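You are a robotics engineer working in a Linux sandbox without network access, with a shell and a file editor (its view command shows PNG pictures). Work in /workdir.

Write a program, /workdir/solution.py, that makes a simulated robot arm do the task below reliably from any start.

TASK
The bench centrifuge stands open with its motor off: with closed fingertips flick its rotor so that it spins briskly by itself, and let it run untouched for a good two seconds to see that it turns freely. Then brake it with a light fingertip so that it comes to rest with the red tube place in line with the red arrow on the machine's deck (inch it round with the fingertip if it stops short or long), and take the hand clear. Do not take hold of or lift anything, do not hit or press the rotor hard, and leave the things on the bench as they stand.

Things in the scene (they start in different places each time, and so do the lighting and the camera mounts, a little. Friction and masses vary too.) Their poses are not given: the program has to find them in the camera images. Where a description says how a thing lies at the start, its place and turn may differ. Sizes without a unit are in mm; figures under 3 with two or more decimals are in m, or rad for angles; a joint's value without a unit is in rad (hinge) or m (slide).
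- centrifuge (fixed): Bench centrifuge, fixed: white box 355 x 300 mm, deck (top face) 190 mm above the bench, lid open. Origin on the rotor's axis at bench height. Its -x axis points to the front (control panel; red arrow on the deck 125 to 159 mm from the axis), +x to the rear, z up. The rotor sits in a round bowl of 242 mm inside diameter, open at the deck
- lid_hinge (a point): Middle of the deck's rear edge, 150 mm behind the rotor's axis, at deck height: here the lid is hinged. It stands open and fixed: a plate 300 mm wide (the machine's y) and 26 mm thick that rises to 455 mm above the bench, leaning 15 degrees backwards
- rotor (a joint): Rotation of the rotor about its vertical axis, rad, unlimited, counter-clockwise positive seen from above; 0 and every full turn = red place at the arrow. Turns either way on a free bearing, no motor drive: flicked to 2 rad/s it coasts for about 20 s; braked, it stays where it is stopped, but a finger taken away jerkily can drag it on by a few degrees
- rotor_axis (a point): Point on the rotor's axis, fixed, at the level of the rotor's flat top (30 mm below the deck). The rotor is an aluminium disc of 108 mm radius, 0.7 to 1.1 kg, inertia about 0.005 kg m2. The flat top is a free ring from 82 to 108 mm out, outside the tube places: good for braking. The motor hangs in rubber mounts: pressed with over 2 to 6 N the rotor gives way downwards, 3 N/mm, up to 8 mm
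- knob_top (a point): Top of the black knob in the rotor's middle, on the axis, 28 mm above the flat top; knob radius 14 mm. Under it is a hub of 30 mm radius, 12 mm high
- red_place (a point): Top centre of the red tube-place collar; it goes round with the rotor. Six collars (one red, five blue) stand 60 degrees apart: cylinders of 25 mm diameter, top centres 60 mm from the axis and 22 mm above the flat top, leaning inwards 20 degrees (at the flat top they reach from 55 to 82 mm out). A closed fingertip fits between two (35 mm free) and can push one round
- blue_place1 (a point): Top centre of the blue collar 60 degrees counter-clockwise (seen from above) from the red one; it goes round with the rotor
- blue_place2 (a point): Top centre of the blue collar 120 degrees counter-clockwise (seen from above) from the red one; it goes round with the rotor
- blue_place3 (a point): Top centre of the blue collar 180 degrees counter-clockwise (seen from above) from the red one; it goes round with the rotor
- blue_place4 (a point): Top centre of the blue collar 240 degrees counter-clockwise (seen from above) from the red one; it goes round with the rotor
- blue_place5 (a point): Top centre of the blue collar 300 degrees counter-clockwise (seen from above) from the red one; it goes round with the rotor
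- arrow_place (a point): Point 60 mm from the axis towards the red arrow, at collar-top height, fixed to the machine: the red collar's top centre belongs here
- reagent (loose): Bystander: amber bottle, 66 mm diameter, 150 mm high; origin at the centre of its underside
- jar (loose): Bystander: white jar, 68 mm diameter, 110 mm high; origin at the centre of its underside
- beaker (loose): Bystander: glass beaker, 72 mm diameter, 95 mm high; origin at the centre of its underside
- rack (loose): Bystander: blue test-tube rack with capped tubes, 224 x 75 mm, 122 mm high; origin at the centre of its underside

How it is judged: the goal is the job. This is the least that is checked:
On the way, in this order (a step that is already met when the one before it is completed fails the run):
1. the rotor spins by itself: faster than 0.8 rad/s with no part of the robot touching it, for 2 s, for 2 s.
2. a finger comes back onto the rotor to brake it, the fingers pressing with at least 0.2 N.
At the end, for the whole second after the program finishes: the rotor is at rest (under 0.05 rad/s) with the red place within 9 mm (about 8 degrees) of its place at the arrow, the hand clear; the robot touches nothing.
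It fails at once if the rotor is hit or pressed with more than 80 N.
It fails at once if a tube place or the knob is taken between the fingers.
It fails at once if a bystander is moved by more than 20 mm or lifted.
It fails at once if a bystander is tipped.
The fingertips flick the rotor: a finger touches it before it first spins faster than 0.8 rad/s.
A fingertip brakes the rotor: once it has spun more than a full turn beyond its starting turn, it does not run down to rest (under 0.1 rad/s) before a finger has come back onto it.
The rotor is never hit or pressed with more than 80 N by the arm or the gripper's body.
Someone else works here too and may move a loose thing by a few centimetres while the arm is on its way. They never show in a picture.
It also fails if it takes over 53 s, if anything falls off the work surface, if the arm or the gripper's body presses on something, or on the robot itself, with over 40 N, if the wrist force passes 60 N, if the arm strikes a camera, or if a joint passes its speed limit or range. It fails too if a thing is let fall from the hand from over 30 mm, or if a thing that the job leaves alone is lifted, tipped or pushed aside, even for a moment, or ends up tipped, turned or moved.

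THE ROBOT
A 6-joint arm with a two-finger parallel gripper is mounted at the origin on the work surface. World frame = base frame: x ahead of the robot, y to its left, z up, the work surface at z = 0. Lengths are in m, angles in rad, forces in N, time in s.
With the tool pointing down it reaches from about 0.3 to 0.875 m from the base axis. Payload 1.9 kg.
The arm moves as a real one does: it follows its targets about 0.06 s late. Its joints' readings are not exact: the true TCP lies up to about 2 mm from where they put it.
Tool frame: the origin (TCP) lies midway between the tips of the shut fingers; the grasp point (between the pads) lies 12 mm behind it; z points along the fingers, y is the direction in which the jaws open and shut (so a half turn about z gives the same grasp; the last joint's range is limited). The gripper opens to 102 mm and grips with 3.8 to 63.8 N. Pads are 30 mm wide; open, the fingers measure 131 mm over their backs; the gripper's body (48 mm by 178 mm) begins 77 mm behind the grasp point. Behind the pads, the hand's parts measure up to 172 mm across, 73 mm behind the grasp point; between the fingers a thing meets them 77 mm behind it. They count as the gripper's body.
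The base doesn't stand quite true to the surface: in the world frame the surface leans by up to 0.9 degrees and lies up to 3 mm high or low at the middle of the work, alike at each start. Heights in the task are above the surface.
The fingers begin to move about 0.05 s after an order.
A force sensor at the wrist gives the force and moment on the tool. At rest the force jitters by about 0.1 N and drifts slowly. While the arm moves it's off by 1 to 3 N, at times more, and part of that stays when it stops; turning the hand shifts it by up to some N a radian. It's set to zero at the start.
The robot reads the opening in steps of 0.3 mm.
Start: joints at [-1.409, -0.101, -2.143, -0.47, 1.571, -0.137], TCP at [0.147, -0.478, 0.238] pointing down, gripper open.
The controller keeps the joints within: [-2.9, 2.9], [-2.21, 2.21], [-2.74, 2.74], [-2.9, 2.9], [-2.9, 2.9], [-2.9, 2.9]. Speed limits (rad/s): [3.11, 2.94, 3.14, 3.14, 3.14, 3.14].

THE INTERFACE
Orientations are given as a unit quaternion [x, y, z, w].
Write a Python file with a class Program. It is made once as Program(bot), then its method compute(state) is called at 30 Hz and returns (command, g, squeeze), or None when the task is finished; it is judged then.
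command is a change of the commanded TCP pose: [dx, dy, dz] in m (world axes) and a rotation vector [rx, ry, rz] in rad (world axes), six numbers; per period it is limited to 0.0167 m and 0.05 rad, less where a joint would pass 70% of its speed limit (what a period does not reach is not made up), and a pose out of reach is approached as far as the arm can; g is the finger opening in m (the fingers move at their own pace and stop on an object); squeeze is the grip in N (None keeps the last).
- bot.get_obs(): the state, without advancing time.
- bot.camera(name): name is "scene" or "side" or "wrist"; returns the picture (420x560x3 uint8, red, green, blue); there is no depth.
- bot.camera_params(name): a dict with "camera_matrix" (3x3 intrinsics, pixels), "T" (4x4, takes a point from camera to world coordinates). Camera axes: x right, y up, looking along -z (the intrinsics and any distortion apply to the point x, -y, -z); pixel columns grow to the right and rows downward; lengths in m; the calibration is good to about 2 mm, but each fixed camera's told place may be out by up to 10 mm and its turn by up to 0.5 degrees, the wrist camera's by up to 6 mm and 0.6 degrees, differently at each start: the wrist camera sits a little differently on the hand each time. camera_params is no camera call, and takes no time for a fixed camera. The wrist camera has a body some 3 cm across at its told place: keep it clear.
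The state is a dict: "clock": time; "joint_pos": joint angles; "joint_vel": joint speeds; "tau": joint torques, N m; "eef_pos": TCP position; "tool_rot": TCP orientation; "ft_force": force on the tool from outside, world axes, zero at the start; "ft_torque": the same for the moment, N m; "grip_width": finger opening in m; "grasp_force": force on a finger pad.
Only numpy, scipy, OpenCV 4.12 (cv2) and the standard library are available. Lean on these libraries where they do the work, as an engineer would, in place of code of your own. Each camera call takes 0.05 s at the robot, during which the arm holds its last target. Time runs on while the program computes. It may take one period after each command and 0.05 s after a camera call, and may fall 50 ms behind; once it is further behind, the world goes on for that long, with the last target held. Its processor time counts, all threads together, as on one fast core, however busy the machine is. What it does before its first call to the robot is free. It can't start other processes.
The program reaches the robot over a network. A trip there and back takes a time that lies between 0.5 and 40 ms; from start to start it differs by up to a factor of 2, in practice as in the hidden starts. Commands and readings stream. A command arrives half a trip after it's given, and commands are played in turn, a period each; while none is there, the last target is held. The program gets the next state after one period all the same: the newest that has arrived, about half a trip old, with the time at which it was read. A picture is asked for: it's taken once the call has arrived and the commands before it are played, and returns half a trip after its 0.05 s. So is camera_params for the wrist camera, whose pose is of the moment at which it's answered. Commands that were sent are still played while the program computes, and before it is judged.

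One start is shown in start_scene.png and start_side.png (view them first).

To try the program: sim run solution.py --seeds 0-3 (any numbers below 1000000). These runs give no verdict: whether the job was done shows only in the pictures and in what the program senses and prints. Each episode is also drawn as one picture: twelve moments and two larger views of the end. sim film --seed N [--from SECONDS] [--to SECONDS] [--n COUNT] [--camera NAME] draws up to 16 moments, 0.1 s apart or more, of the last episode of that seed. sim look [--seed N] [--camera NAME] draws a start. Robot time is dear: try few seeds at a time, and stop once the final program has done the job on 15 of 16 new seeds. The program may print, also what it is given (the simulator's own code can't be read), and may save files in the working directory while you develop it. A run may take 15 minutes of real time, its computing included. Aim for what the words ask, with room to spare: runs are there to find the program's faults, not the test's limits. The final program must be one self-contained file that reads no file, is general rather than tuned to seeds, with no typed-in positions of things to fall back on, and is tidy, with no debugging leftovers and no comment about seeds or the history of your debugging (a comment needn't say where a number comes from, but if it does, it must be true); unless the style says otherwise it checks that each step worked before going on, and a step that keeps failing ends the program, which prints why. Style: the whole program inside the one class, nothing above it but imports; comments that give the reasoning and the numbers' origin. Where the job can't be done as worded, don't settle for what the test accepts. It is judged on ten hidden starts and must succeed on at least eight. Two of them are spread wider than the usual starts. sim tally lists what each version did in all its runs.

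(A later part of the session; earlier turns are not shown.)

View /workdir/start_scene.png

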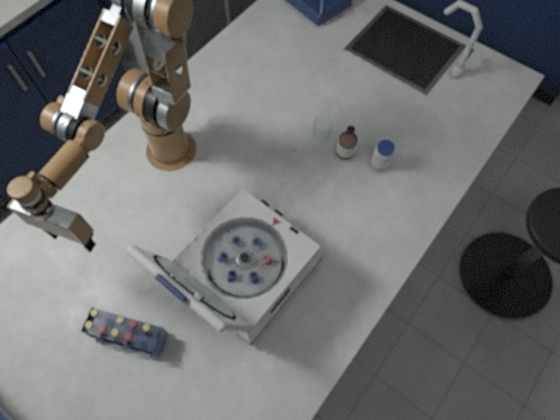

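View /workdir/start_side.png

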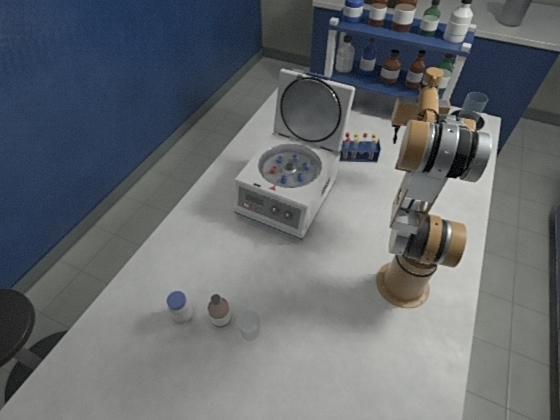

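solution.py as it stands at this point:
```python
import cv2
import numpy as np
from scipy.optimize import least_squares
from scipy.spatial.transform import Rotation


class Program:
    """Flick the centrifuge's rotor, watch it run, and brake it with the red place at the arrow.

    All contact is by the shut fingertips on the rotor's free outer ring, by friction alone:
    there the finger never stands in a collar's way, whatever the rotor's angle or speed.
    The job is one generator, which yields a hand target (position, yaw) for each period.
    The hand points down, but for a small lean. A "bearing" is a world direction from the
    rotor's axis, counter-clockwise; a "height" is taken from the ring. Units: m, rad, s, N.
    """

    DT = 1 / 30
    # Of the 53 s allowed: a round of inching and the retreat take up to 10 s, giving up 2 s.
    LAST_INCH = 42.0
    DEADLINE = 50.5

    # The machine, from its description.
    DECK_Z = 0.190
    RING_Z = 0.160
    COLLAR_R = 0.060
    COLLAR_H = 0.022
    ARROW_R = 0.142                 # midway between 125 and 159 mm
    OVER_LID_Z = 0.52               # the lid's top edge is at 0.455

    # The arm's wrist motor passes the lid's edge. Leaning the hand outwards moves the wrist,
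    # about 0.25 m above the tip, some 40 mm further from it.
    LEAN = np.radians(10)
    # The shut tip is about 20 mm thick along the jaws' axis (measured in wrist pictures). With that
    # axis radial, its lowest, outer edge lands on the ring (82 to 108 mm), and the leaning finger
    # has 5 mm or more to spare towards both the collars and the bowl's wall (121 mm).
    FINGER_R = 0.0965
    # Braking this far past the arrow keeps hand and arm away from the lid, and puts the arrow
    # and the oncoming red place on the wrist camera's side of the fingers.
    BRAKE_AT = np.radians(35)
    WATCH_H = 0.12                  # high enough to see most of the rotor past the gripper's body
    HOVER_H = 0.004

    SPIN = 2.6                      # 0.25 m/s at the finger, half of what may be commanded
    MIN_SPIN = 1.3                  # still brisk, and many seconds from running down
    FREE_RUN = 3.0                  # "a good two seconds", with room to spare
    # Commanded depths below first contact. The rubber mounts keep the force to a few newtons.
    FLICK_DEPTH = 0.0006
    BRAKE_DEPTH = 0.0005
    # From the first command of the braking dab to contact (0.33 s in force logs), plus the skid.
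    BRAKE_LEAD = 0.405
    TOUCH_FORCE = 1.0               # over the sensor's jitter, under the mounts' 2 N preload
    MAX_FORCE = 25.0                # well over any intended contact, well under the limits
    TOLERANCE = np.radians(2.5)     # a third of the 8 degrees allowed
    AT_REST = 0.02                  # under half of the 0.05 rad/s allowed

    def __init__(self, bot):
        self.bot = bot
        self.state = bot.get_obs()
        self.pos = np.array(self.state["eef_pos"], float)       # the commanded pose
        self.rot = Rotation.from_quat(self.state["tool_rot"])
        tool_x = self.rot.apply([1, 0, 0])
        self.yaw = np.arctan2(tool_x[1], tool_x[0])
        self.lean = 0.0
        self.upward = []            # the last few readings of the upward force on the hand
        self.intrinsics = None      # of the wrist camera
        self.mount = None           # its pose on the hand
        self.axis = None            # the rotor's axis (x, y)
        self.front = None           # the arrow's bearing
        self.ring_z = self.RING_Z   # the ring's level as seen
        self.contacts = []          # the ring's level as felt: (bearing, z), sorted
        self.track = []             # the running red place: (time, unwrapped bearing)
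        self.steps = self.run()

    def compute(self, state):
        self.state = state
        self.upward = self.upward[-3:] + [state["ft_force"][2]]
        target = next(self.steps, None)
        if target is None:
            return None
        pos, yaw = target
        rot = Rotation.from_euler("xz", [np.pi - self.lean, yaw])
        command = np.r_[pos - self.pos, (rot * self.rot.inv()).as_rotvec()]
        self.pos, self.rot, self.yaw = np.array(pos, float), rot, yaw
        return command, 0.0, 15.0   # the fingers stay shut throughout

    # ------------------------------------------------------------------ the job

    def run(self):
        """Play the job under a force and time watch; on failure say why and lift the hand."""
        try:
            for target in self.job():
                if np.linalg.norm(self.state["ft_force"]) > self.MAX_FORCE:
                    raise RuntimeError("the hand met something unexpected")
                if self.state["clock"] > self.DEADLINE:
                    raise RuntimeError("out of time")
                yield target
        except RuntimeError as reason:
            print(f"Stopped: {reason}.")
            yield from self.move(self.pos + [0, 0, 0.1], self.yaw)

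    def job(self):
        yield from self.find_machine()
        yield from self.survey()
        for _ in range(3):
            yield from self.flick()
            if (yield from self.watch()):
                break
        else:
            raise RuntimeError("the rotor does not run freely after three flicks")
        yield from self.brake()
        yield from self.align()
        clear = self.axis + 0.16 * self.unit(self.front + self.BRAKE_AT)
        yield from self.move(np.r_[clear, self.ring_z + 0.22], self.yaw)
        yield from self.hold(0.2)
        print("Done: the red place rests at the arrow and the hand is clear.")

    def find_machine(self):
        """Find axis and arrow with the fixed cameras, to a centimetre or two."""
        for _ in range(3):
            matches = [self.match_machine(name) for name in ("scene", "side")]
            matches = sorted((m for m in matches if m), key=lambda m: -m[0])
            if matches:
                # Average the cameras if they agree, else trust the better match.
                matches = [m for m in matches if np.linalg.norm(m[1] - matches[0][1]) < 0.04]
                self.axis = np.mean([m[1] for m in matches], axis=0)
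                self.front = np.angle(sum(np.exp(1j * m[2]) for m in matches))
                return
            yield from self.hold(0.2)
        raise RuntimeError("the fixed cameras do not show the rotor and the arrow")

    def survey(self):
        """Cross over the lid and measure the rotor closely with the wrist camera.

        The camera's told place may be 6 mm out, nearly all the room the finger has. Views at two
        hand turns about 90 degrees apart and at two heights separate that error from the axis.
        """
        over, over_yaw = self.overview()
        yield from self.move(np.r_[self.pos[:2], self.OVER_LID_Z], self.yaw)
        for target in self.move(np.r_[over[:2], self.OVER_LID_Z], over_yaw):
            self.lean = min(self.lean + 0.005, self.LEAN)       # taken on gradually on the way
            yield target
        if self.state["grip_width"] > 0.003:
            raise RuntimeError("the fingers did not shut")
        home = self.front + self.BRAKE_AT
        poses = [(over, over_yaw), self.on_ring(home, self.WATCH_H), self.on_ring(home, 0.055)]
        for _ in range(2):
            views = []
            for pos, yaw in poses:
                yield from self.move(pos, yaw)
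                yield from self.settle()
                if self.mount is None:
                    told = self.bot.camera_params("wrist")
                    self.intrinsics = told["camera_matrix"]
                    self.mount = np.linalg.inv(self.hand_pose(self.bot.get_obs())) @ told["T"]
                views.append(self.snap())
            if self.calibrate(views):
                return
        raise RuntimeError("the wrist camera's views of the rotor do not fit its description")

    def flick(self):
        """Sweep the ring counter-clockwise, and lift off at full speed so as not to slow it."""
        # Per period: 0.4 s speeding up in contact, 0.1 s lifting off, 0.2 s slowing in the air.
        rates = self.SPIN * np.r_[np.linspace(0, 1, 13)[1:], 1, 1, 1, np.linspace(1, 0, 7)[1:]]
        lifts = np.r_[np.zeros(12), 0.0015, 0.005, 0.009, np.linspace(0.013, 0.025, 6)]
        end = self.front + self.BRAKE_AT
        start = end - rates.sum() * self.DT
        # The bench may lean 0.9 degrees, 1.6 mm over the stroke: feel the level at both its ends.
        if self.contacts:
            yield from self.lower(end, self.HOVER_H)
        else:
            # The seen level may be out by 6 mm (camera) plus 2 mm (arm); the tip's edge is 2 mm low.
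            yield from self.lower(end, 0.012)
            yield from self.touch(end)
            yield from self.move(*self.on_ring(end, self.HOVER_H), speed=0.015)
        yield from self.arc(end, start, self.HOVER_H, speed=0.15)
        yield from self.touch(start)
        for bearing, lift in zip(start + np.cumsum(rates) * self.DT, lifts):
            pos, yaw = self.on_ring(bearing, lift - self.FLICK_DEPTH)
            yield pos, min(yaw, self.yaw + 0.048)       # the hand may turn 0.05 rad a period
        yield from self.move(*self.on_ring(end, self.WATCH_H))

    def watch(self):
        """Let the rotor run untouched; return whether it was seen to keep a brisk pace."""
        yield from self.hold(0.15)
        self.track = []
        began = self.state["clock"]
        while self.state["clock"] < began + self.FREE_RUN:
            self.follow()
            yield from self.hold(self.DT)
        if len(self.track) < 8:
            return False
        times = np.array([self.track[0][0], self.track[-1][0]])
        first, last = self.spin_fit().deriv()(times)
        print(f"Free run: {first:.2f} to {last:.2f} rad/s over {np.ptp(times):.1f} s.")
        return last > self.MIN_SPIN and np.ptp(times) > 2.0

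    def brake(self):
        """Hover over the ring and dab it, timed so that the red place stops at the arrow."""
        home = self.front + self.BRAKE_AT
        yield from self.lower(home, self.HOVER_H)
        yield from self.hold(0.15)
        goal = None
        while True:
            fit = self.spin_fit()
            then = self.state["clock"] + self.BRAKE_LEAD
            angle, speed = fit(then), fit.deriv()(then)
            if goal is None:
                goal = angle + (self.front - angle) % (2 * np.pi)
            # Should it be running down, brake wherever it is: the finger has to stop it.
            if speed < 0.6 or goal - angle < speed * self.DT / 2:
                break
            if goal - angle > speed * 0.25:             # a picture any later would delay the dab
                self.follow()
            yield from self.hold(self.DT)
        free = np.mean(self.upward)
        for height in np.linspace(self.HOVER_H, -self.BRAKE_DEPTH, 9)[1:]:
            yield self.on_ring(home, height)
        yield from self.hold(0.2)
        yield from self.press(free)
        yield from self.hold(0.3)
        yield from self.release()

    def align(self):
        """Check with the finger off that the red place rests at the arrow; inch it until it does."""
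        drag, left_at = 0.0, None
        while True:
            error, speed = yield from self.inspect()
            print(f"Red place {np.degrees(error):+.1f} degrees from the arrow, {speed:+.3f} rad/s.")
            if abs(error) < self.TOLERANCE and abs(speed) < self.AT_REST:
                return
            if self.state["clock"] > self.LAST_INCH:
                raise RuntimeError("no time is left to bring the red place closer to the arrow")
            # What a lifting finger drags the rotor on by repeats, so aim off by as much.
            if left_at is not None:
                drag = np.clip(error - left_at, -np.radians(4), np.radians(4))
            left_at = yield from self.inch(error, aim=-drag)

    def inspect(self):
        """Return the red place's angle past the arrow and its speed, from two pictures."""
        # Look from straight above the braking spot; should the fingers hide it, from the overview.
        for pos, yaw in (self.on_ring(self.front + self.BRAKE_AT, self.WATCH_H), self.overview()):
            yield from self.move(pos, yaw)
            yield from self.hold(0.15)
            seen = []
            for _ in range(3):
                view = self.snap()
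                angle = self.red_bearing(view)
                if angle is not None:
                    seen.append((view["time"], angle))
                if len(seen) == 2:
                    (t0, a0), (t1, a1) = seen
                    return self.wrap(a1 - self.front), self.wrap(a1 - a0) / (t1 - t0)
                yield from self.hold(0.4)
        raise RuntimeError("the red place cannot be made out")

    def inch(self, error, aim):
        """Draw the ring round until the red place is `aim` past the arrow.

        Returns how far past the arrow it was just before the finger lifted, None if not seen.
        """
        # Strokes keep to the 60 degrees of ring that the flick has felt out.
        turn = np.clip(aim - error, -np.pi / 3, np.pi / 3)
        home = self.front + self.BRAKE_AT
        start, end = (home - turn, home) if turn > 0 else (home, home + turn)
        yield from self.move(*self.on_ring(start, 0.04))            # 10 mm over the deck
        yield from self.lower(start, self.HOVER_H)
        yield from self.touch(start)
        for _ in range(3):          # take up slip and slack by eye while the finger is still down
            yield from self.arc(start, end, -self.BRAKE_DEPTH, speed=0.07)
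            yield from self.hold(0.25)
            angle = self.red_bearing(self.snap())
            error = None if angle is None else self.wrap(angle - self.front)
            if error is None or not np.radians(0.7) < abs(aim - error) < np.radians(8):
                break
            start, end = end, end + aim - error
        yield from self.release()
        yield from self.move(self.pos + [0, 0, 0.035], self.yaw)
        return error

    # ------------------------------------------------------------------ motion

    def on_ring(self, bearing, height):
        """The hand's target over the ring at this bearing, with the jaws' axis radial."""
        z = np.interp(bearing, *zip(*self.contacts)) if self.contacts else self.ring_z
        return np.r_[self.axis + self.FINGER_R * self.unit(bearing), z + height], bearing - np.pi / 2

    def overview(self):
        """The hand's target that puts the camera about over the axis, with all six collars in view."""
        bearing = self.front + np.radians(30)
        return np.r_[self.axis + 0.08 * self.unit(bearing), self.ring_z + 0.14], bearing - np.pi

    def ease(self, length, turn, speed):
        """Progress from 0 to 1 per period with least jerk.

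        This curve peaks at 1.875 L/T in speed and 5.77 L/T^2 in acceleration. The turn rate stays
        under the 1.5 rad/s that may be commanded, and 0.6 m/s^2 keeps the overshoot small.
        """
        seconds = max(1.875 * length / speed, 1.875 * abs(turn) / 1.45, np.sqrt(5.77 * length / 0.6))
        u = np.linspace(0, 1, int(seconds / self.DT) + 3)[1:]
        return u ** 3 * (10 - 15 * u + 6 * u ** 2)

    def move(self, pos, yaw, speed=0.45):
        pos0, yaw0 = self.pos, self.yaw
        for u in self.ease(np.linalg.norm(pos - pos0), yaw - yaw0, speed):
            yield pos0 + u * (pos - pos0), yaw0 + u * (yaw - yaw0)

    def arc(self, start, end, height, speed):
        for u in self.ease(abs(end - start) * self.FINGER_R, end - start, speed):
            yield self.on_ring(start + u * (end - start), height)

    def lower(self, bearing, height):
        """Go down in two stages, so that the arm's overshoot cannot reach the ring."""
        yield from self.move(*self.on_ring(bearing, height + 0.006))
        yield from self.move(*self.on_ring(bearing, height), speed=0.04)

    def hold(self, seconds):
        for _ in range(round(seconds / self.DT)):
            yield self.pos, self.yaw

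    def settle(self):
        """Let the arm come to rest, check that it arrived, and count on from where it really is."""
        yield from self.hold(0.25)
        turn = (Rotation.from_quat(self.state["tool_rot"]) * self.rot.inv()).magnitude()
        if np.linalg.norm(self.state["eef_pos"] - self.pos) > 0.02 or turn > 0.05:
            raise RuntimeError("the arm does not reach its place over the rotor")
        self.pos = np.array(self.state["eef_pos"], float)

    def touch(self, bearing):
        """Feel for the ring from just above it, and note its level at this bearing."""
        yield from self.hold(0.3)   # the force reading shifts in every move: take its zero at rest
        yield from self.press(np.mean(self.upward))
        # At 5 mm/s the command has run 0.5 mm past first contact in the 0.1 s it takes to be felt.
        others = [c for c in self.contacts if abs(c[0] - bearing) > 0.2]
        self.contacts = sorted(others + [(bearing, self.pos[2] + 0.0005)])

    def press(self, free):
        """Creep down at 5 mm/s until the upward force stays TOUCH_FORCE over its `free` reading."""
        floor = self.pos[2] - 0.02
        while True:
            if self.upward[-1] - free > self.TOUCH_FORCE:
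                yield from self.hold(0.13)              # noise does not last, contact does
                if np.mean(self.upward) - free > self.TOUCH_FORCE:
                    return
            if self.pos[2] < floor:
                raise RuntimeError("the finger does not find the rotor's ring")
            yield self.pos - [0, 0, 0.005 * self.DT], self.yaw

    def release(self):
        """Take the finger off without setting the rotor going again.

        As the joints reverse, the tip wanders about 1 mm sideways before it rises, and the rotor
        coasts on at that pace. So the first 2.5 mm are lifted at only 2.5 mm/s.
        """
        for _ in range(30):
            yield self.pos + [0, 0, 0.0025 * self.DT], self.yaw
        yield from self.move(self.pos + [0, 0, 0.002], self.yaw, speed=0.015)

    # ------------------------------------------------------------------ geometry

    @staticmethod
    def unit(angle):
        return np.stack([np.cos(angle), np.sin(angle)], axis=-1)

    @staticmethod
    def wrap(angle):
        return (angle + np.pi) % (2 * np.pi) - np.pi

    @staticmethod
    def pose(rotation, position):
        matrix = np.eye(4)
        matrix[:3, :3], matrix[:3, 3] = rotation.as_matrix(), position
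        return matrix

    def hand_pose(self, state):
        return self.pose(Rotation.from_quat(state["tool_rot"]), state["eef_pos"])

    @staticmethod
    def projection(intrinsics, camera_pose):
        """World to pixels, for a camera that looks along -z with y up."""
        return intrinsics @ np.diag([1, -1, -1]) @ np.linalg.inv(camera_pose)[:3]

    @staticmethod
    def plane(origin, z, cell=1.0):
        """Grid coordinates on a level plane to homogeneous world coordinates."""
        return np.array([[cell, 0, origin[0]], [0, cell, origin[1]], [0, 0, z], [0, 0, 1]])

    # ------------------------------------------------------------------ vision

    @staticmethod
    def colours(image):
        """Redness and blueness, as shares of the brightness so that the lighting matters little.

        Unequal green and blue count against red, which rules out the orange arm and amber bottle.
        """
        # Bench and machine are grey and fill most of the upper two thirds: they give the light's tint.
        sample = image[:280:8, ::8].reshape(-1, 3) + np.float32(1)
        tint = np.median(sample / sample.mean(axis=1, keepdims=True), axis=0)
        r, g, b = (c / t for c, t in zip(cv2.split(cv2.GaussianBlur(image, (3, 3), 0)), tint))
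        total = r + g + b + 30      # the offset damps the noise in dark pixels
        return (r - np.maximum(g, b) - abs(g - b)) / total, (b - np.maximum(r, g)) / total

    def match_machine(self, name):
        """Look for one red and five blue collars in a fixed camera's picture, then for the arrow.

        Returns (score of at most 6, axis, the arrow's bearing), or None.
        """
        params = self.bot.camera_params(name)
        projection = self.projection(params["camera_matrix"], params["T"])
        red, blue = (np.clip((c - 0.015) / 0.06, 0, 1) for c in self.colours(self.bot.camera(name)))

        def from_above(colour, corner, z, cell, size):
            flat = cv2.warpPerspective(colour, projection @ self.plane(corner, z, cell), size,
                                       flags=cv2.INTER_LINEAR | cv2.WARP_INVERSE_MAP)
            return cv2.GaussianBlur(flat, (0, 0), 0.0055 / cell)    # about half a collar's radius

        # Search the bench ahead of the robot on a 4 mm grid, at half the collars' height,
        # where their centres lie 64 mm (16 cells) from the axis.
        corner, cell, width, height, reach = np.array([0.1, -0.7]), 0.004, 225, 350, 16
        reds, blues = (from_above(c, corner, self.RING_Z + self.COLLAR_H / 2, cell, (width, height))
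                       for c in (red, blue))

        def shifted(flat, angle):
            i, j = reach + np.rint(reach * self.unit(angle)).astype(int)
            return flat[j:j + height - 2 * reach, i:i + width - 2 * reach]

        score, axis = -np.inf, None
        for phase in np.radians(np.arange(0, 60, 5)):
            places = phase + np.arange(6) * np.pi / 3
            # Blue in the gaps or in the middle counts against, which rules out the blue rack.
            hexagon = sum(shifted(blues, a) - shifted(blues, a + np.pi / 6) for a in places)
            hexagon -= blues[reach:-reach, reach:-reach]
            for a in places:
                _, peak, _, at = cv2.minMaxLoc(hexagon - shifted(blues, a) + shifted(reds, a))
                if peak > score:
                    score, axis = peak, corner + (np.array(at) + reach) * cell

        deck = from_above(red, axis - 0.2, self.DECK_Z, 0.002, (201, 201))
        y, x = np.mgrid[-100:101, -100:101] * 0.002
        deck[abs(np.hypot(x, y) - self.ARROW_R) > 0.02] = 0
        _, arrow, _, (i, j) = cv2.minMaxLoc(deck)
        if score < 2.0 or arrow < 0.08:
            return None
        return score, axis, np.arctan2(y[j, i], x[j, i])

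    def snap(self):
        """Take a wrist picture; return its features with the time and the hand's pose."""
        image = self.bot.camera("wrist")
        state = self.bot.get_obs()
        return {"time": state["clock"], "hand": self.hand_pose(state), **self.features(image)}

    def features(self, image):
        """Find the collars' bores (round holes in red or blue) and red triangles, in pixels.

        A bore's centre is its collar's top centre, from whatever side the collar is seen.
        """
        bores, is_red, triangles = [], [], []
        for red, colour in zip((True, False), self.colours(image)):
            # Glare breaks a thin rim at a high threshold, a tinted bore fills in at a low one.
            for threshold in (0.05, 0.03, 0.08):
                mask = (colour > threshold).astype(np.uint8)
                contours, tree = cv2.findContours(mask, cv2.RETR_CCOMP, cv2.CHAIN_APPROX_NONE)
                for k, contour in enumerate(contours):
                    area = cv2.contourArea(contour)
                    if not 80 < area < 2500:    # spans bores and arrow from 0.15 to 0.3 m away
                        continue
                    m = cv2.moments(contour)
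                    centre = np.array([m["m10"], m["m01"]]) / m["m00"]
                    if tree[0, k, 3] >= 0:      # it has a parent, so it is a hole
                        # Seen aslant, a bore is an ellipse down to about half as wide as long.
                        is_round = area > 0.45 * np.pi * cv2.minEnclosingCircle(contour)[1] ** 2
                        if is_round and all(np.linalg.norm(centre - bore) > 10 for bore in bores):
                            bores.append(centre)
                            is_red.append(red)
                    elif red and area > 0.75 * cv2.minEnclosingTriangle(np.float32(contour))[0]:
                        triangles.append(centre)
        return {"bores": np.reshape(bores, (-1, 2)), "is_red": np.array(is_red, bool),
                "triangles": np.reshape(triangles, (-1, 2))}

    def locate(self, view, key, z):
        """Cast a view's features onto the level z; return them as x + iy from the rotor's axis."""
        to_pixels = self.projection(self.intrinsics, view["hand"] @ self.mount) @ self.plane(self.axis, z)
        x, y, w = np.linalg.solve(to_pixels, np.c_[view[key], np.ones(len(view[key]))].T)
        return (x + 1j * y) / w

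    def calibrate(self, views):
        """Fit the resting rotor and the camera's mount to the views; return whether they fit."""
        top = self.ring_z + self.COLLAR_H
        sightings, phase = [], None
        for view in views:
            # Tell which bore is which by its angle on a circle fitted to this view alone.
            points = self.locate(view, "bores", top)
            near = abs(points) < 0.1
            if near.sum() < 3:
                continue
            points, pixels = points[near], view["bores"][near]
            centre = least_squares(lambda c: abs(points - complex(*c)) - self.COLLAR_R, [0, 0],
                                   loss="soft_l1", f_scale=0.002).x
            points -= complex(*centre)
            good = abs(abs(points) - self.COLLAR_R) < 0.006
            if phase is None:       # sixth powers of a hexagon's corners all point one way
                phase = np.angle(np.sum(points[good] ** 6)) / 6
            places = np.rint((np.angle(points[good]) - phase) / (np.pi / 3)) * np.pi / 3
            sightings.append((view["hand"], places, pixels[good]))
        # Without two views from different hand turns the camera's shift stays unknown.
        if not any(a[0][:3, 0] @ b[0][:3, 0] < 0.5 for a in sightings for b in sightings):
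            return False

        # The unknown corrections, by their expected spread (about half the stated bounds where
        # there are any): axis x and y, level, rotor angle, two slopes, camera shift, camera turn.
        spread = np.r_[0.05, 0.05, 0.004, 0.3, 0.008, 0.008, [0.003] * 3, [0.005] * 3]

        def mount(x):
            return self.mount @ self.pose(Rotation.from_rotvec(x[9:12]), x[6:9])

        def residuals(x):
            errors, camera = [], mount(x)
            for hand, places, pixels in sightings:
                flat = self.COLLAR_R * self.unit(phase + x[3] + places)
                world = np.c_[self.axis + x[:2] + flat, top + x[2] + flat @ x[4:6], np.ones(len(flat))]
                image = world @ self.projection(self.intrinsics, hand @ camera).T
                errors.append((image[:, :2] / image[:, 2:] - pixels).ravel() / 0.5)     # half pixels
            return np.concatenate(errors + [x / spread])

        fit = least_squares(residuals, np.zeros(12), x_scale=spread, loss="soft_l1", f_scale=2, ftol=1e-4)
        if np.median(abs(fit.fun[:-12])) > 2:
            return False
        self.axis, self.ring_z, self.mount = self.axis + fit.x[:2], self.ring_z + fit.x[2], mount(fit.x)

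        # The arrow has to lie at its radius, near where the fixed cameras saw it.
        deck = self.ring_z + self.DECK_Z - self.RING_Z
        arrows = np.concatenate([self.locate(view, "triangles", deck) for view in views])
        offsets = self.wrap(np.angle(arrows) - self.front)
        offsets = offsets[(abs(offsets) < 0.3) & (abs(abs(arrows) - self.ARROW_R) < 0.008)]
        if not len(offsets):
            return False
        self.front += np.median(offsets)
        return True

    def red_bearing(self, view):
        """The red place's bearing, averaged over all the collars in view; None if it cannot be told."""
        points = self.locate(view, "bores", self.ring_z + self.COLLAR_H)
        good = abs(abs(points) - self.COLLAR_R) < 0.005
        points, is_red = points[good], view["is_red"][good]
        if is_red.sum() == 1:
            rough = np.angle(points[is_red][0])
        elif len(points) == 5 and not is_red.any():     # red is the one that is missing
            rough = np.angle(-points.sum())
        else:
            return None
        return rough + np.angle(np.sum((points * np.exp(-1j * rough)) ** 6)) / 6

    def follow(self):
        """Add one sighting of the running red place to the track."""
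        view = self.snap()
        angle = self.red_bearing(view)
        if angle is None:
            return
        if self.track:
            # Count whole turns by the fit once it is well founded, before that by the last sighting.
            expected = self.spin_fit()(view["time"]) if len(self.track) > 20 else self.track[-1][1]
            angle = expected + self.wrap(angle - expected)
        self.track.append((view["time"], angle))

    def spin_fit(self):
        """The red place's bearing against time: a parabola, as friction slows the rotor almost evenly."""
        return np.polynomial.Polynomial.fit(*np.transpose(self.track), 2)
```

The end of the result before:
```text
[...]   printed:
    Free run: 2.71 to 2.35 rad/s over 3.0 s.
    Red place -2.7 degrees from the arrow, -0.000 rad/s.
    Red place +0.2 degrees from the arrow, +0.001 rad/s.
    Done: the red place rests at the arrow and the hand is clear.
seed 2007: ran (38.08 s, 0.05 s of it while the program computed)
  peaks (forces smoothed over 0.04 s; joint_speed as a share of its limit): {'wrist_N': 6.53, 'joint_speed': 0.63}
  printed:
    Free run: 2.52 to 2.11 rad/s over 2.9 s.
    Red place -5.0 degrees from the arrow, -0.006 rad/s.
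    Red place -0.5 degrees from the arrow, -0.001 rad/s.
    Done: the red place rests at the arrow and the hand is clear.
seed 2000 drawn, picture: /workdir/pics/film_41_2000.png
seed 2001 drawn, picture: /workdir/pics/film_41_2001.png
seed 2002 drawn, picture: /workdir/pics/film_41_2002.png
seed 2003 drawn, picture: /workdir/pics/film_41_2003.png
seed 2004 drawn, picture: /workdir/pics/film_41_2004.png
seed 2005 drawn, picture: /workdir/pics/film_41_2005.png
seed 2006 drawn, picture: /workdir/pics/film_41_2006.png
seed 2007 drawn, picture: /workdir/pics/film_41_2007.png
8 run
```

```bash
cd /workdir; sim run dev.py --seeds 2001 >/dev/null; python3 - <<'E'
import pickle,glob,os,numpy as np,cv2
lim=np.array([3.11,2.94,3.14,3.14,3.14,3.14])
for f in sorted(glob.glob('d/r*.pkl'),key=os.path.getmtime)[-4:]:
    d=pickle.load(open(f,'rb'));V=np.array([abs(l[0]['joint_vel'])/lim for l in d['L']]);Q=np.array([l[0]['joint_pos'] for l in d['L']])
    print(f,np.degrees(d['front']).round(),V.max(0).round(2),[d['L'][i][3] for i in V.argmax(0)],Q.min(0).round(2),Q.max(0).round(2))
    w=[(l[0]['eef_pos']-l[1])*1e3 for l in d['L'] if l[3]=='/watch'][-1];print(w.round(1))
for l in d['L']:
    if l[3]=='/flick': print((l[0]['joint_vel']/lim).round(2))
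ims=[cv2.imread(f'pics/film_41_{s}.png')[675:,:600] for s in range(2000,2008)]
cv2.imwrite('m.png',cv2.resize(np.vstack([np.hstack(ims[:4]),np.hstack(ims[4:])]),None,fx=.8,fy=.8,interpolation=cv2.INTER_AREA))
E
```

View /workdir/m.png

```text
d/r486_-188.pkl 79.0 [0.32 0.34 0.3  0.28 0.05 0.54] ['/survey/move', '/flick', '/flick', '/survey/move', '/survey/move', '/flick'] [-1.41 -0.51 -2.47 -0.97  1.4  -0.75] [-0.18  0.21 -1.26  0.55  1.57  0.9 ]
[ 0.2 -0.  -0.1]
d/r547_85.pkl 126.0 [0.4  0.29 0.29 0.28 0.07 0.59] ['/survey/move', '/flick', '/flick', '/survey/move', '/flick/move', '/flick'] [-1.41 -0.55 -2.47 -1.04  1.4  -1.1 ] [ 0.28  0.22 -1.29  0.53  1.57  0.61]
[ 0.1  0.  -0.2]
d/r646_-113.pkl 54.0 [0.29 0.27 0.38 0.28 0.06 0.46] ['/survey/move', '/flick', '/survey/move', '/survey/move', '/survey/move', '/flick/move'] [-1.41 -0.22 -2.14 -0.66  1.4  -0.14] [ 0.03  0.68 -0.39  0.79  1.57  1.51]
[ 0.1 -0.1  0.1]
d/r495_-172.pkl 118.0 [0.34 0.28 0.28 0.28 0.11 0.67] ['/survey/move', '/flick', '/survey/move', '/survey/move', '/flick', '/flick'] [-1.41 -0.77 -2.61 -1.05  1.4  -1.56] [-0.21  0.05 -1.38  0.43  1.57  0.24]
[ 0.2 -0.  -0.1]
[-0.  0.  0. -0. -0. -0.]
[-0. -0. -0. -0. -0. -0.]
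[-0.   -0.01 -0.02 -0.03  0.   -0.08]
[-0.01 -0.02 -0.05 -0.05  0.01 -0.14]
[-0.01 -0.04 -0.08 -0.07  0.01 -0.22]
[-0.02 -0.07 -0.11 -0.09  0.01 -0.29]
[-0.03 -0.09 -0.14 -0.11  0.02 -0.37]
[-0.05 -0.11 -0.16 -0.13  0.03 -0.45]
[-0.06 -0.13 -0.19 -0.15  0.04 -0.5 ]
[-0.08 -0.15 -0.2  -0.15  0.04 -0.53]
[-0.09 -0.16 -0.22 -0.15  0.05 -0.56]
[-0.11 -0.17 -0.22 -0.14  0.05 -0.58]
[-0.14 -0.19 -0.23 -0.14  0.07 -0.6 ]
[-0.17 -0.2  -0.22 -0.11  0.08 -0.63]
[-0.19 -0.22 -0.2  -0.05  0.09 -0.64]
[-0.21 -0.25 -0.18  0.04  0.11 -0.66]
[-0.22 -0.28 -0.14  0.08  0.09 -0.67]
[-0.22 -0.28 -0.09  0.09  0.1  -0.65]
[-0.2  -0.24 -0.06  0.06  0.1  -0.63]
[-0.18 -0.19 -0.03  0.05  0.1  -0.6 ]
[-0.14 -0.14 -0.01  0.06  0.09 -0.57]
```

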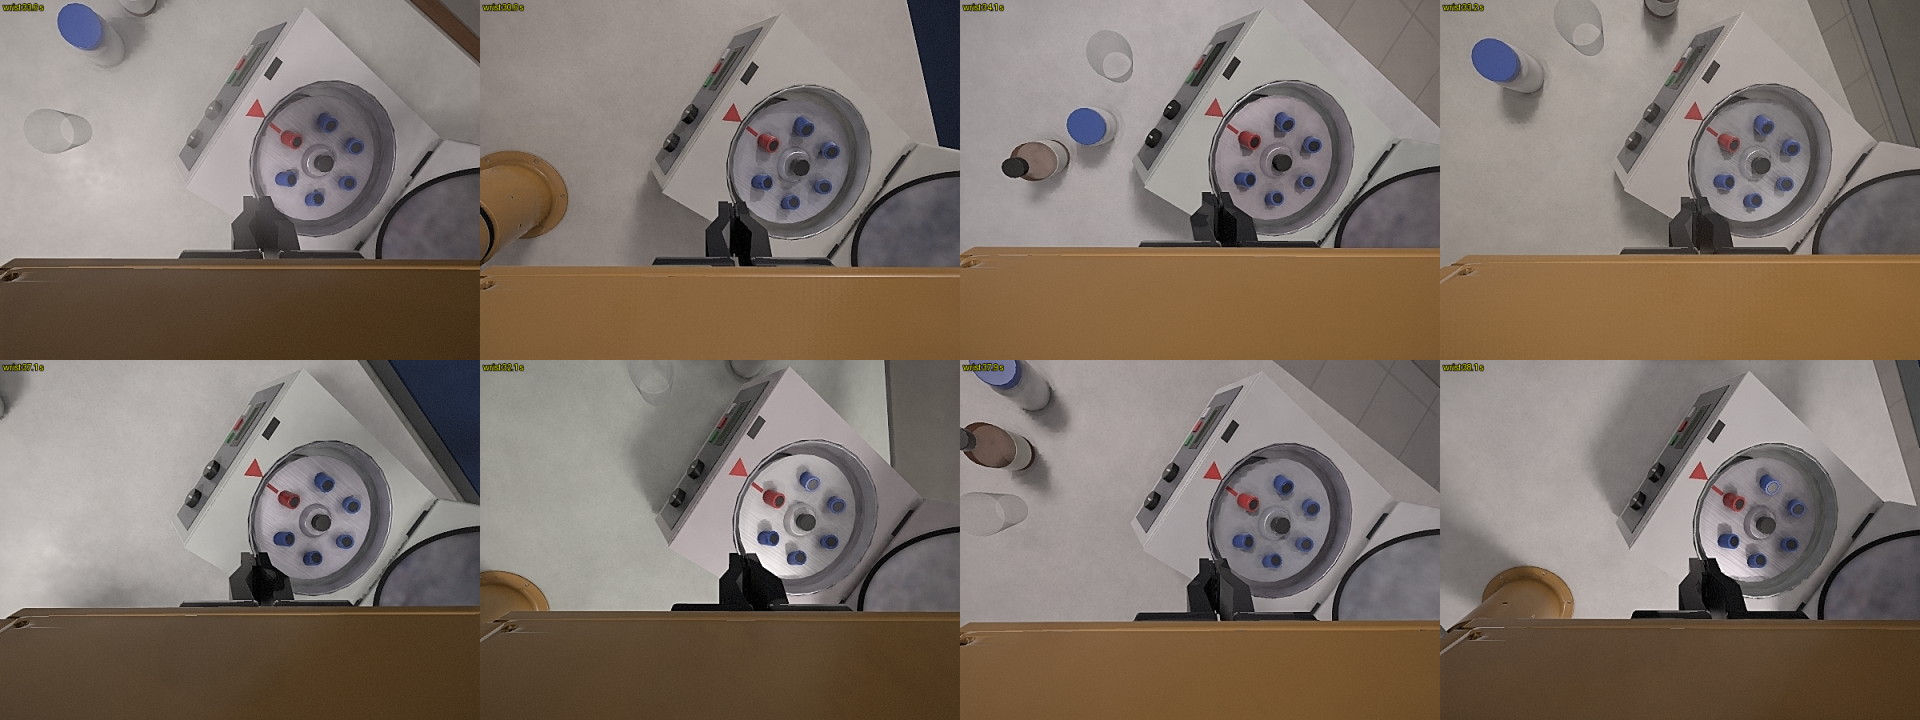

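```bash
cd /workdir; python3 - <<'E'
s=open('solution.py').read()
def rep(a,b):
    global s
    assert s.count(a)==1,a
    s=s.replace(a,b)
rep('''        for bearing, lift in zip(start + np.cumsum(rates) * self.DT, lifts):
            pos, yaw = self.on_ring(bearing, lift - self.FLICK_DEPTH)
            yield pos, min(yaw, self.yaw + 0.048)       # the hand may turn 0.05 rad a period
''','''        # The hand cannot turn as fast as the rotor: 0.044 rad a period keeps the last joint, which
        # also undoes the base's turn, under 70% of its limit. A head start keeps the lag small.
        turns = np.minimum(3 * rates * self.DT, 0.044)
        for bearing, lift, turn in zip(start + np.cumsum(rates) * self.DT, lifts, turns):
            pos, _ = self.on_ring(bearing, lift - self.FLICK_DEPTH)
            yield pos, self.yaw + turn
''')
rep("has 5 mm or more to spare towards","has about 5 mm to spare towards")
open('solution.py','w').write(s)
E
sim run solution.py --seeds 3000-3007 | grep -v -e drawn -e printed
```

```text
seed 3000: ran (30.27 s)
  peaks (forces smoothed over 0.04 s; joint_speed as a share of its limit): {'wrist_N': 8.4, 'joint_speed': 0.43}
    Free run: 2.65 to 2.15 rad/s over 3.0 s.
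    Red place -1.1 degrees from the arrow, -0.001 rad/s.
    Done: the red place rests at the arrow and the hand is clear.
seed 3001: ran (31.75 s)
  peaks (forces smoothed over 0.04 s; joint_speed as a share of its limit): {'wrist_N': 7.37, 'joint_speed': 0.46}
    Free run: 2.69 to 2.28 rad/s over 3.0 s.
    Red place -0.3 degrees from the arrow, -0.001 rad/s.
    Done: the red place rests at the arrow and the hand is clear.
seed 3002: ran (30.92 s)
  peaks (forces smoothed over 0.04 s; joint_speed as a share of its limit): {'wrist_N': 8.0, 'joint_speed': 0.57}
    Free run: 2.51 to 2.15 rad/s over 3.0 s.
    Red place -1.3 degrees from the arrow, -0.005 rad/s.
    Done: the red place rests at the arrow and the hand is clear.
seed 3003: ran (31.32 s)
  peaks (forces smoothed over 0.04 s; joint_speed as a share of its limit): {'wrist_N': 8.32, 'joint_speed': 0.53}
    Free run: 2.55 to 2.16 rad/s over 3.0 s.
    Red place +0.0 degrees from the arrow, -0.003 rad/s.
    Done: the red place rests at the arrow and the hand is clear.
seed 3004: ran (31.55 s)
  peaks (forces smoothed over 0.04 s; joint_speed as a share of its limit): {'wrist_N': 8.66, 'joint_speed': 0.58}
    Free run: 2.44 to 1.94 rad/s over 3.0 s.
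    Red place -1.5 degrees from the arrow, -0.002 rad/s.
    Done: the red place rests at the arrow and the hand is clear.
seed 3005: ran (33.52 s)
  peaks (forces smoothed over 0.04 s; joint_speed as a share of its limit): {'wrist_N': 7.94, 'joint_speed': 0.51}
    Free run: 2.53 to 2.16 rad/s over 3.0 s.
    Red place +0.5 degrees from the arrow, +0.001 rad/s.
    Done: the red place rests at the arrow and the hand is clear.
seed 3006: ran (31.31 s)
  peaks (forces smoothed over 0.04 s; joint_speed as a share of its limit): {'wrist_N': 7.99, 'joint_speed': 0.46}
    Free run: 2.62 to 2.18 rad/s over 3.0 s.
    Red place -2.3 degrees from the arrow, -0.004 rad/s.
    Done: the red place rests at the arrow and the hand is clear.
seed 3007: ran (30.31 s)
  peaks (forces smoothed over 0.04 s; joint_speed as a share of its limit): {'wrist_N': 8.32, 'joint_speed': 0.49}
    Free run: 2.65 to 2.25 rad/s over 3.0 s.
    Red place -1.9 degrees from the arrow, -0.003 rad/s.
    Done: the red place rests at the arrow and the hand is clear.
8 run
```

```bash
cd /workdir; sim run solution.py --seeds 3008-3015 | grep -v -e drawn -e printed; python3 - <<'E'
import cv2,glob,numpy as np
F=[glob.glob(f'pics/film_*_{s}.png')[0] for s in range(3000,3016)]
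I=[cv2.imread(f) for f in F]
g=lambda ims:np.vstack([np.hstack(ims[i:i+4]) for i in range(0,16,4)])
cv2.imwrite('m.png',g([i[725:1025,200:600] for i in I]))
cv2.imwrite('m2.png',g([np.hstack([i[:225,40:280],i[450:675,940:1180]]) for i in I]))
E
sim tally solution.py
```

View /workdir/m.png

View /workdir/m2.png

```text
seed 3008: ran (31.76 s)
  peaks (forces smoothed over 0.04 s; joint_speed as a share of its limit): {'wrist_N': 8.06, 'joint_speed': 0.48}
    Free run: 2.62 to 2.22 rad/s over 3.0 s.
    Red place -0.7 degrees from the arrow, -0.000 rad/s.
    Done: the red place rests at the arrow and the hand is clear.
seed 3009: ran (37.88 s)
  peaks (forces smoothed over 0.04 s; joint_speed as a share of its limit): {'wrist_N': 7.78, 'joint_speed': 0.51}
    Free run: 2.53 to 2.17 rad/s over 3.0 s.
    Red place -3.9 degrees from the arrow, +0.001 rad/s.
    Red place +0.0 degrees from the arrow, +0.001 rad/s.
    Done: the red place rests at the arrow and the hand is clear.
seed 3010: ran (37.96 s)
  peaks (forces smoothed over 0.04 s; joint_speed as a share of its limit): {'wrist_N': 9.26, 'joint_speed': 0.53}
    Free run: 2.49 to 2.01 rad/s over 3.0 s.
    Red place -3.6 degrees from the arrow, -0.003 rad/s.
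    Red place +0.2 degrees from the arrow, +0.001 rad/s.
    Done: the red place rests at the arrow and the hand is clear.
seed 3011: ran (30.47 s)
  peaks (forces smoothed over 0.04 s; joint_speed as a share of its limit): {'wrist_N': 8.88, 'joint_speed': 0.47}
    Free run: 2.60 to 2.06 rad/s over 3.0 s.
    Red place -1.5 degrees from the arrow, -0.000 rad/s.
    Done: the red place rests at the arrow and the hand is clear.
seed 3012: ran (33.06 s)
  peaks (forces smoothed over 0.04 s; joint_speed as a share of its limit): {'wrist_N': 8.07, 'joint_speed': 0.52}
    Free run: 2.57 to 2.17 rad/s over 3.0 s.
    Red place -0.9 degrees from the arrow, -0.000 rad/s.
    Done: the red place rests at the arrow and the hand is clear.
seed 3013: ran (32.92 s, 0.05 s of it while the program computed)
  peaks (forces smoothed over 0.04 s; joint_speed as a share of its limit): {'wrist_N': 8.65, 'joint_speed': 0.48}
    Free run: 2.59 to 2.11 rad/s over 3.0 s.
    Red place +0.7 degrees from the arrow, +0.004 rad/s.
    Done: the red place rests at the arrow and the hand is clear.
seed 3014: ran (31.26 s)
  peaks (forces smoothed over 0.04 s; joint_speed as a share of its limit): {'wrist_N': 6.34, 'joint_speed': 0.58}
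    Free run: 2.46 to 2.09 rad/s over 2.9 s.
    Red place -1.6 degrees from the arrow, -0.001 rad/s.
    Done: the red place rests at the arrow and the hand is clear.
seed 3015: ran (30.16 s)
  peaks (forces smoothed over 0.04 s; joint_speed as a share of its limit): {'wrist_N': 7.39, 'joint_speed': 0.49}
    Free run: 2.54 to 2.16 rad/s over 3.0 s.
    Red place +0.4 degrees from the arrow, +0.000 rad/s.
    Done: the red place rests at the arrow and the hand is clear.
8 run
version 1, p0.py: 12 runs, on seeds 0-11; peak wrist force 0 N, highest fall 0 mm, largest shift of a thing to be left alone 0 mm
version 2, p1.py: 1 runs, on seeds 1; peak wrist force 1 N, highest fall 0 mm, largest shift of a thing to be left alone 0 mm
version 3, dev.py: 1 runs, on seeds 1; peak wrist force 10 N, highest fall 0 mm, largest shift of a thing to be left alone 0 mm
version 4, dev.py: 4 runs, on seeds 0,6,8,11; peak wrist force 8 N, highest fall 0 mm, largest shift of a thing to be left alone 0 mm
version 5, dev.py: 4 runs, on seeds 0,9-11; peak wrist force 9 N, highest fall 0 mm, largest shift of a thing to be left alone 0 mm
version 6, dev.py: 6 runs, on seeds 9,100-104; peak wrist force 9 N, highest fall 0 mm, largest shift of a thing to be left alone 0 mm
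version 7, dev.py: 4 runs, on seeds 11,102-103,2001; peak wrist force 8 N, highest fall 0 mm, largest shift of a thing to be left alone 0 mm
version 8, devA.py: 1 runs, on seeds 102; peak wrist force 8 N, highest fall 0 mm, largest shift of a thing to be left alone 0 mm
version 9, devB.py: 1 runs, on seeds 11; peak wrist force 6 N, highest fall 0 mm, largest shift of a thing to be left alone 0 mm
version 10, solution.py: 8 runs, on seeds 2000-2007; peak wrist force 9 N, highest fall 0 mm, largest shift of a thing to be left alone 0 mm
version 11, solution.py as it stands: 16 runs, on seeds 3000-3015; peak wrist force 9 N, highest fall 0 mm, largest shift of a thing to be left alone 0 mm
```

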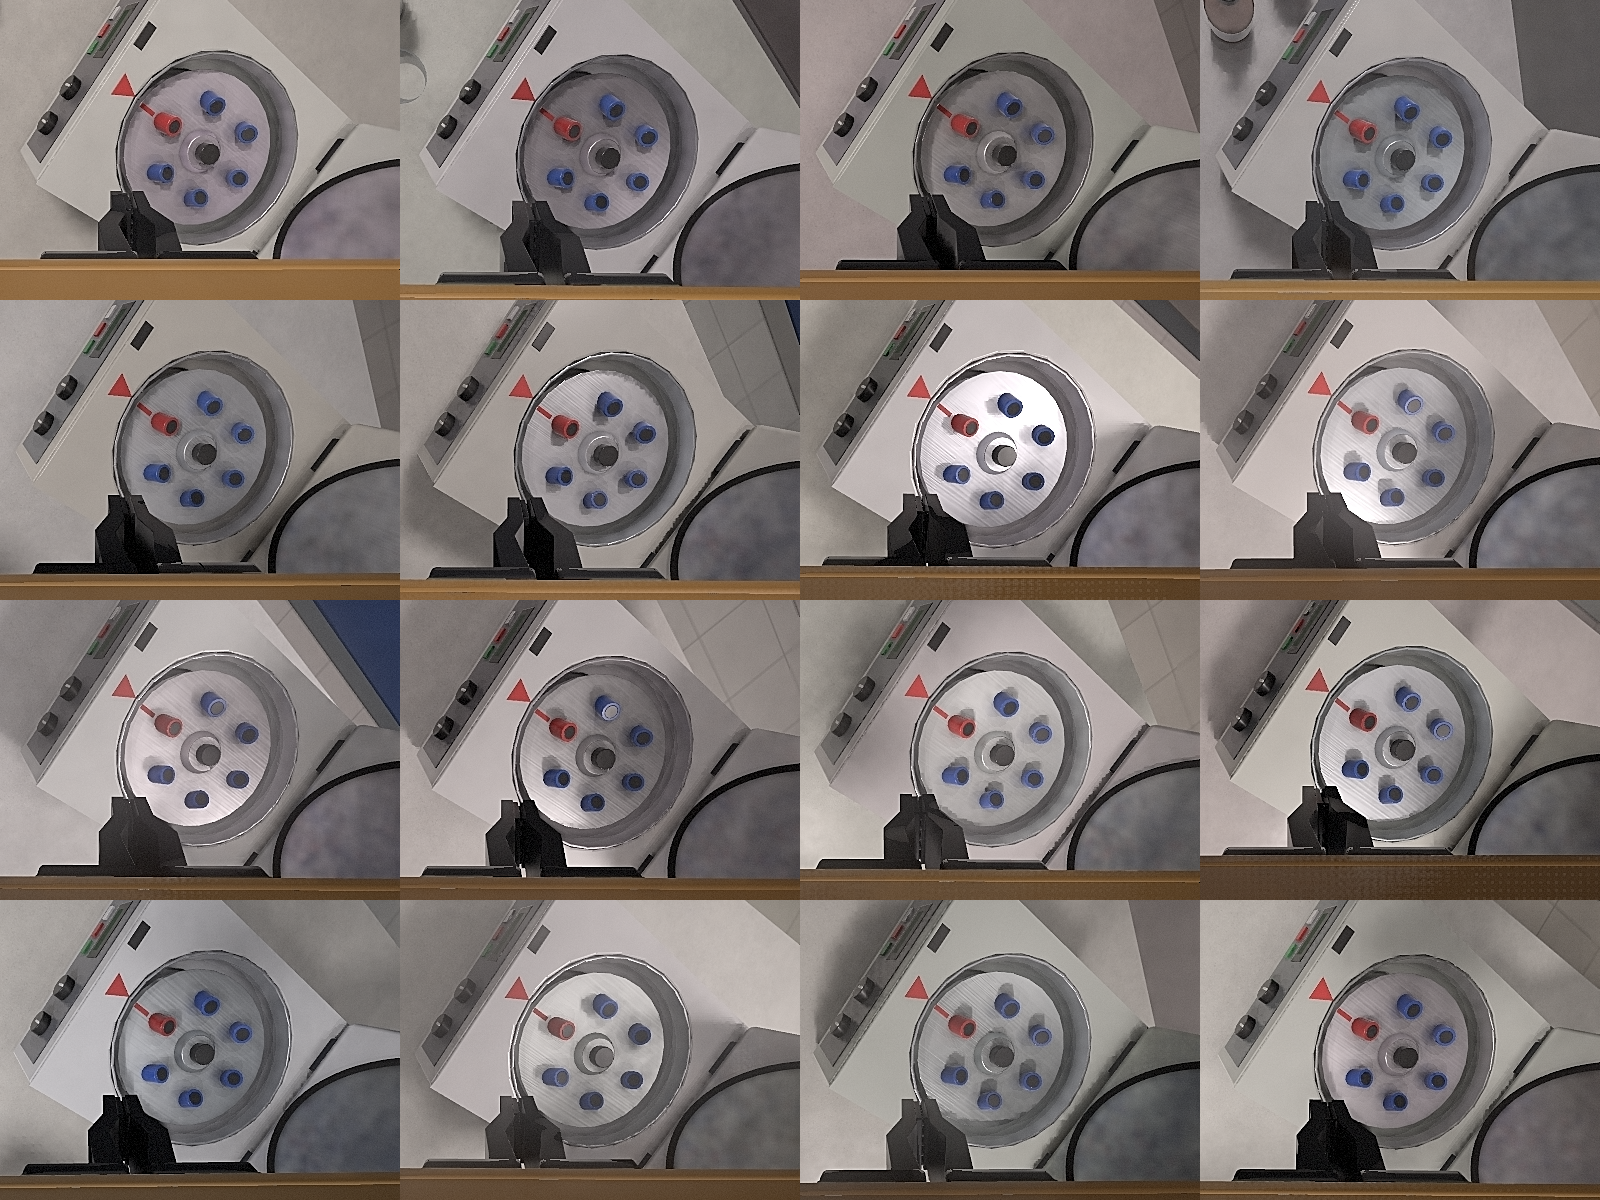

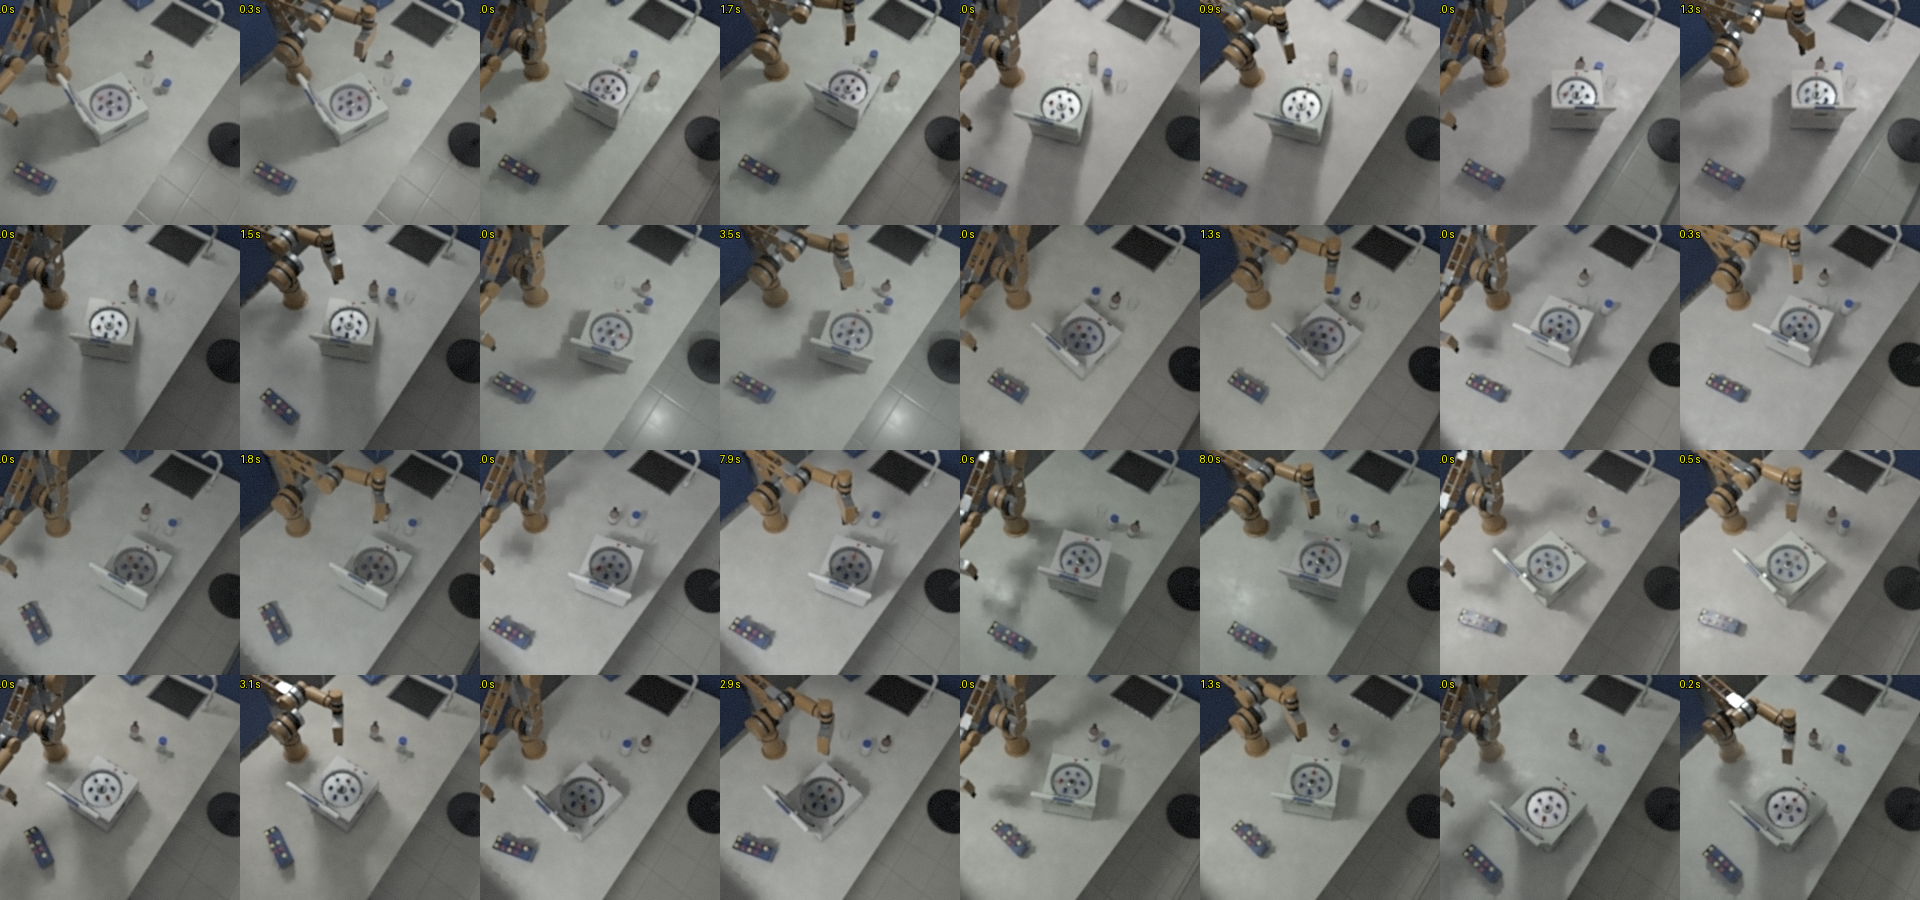

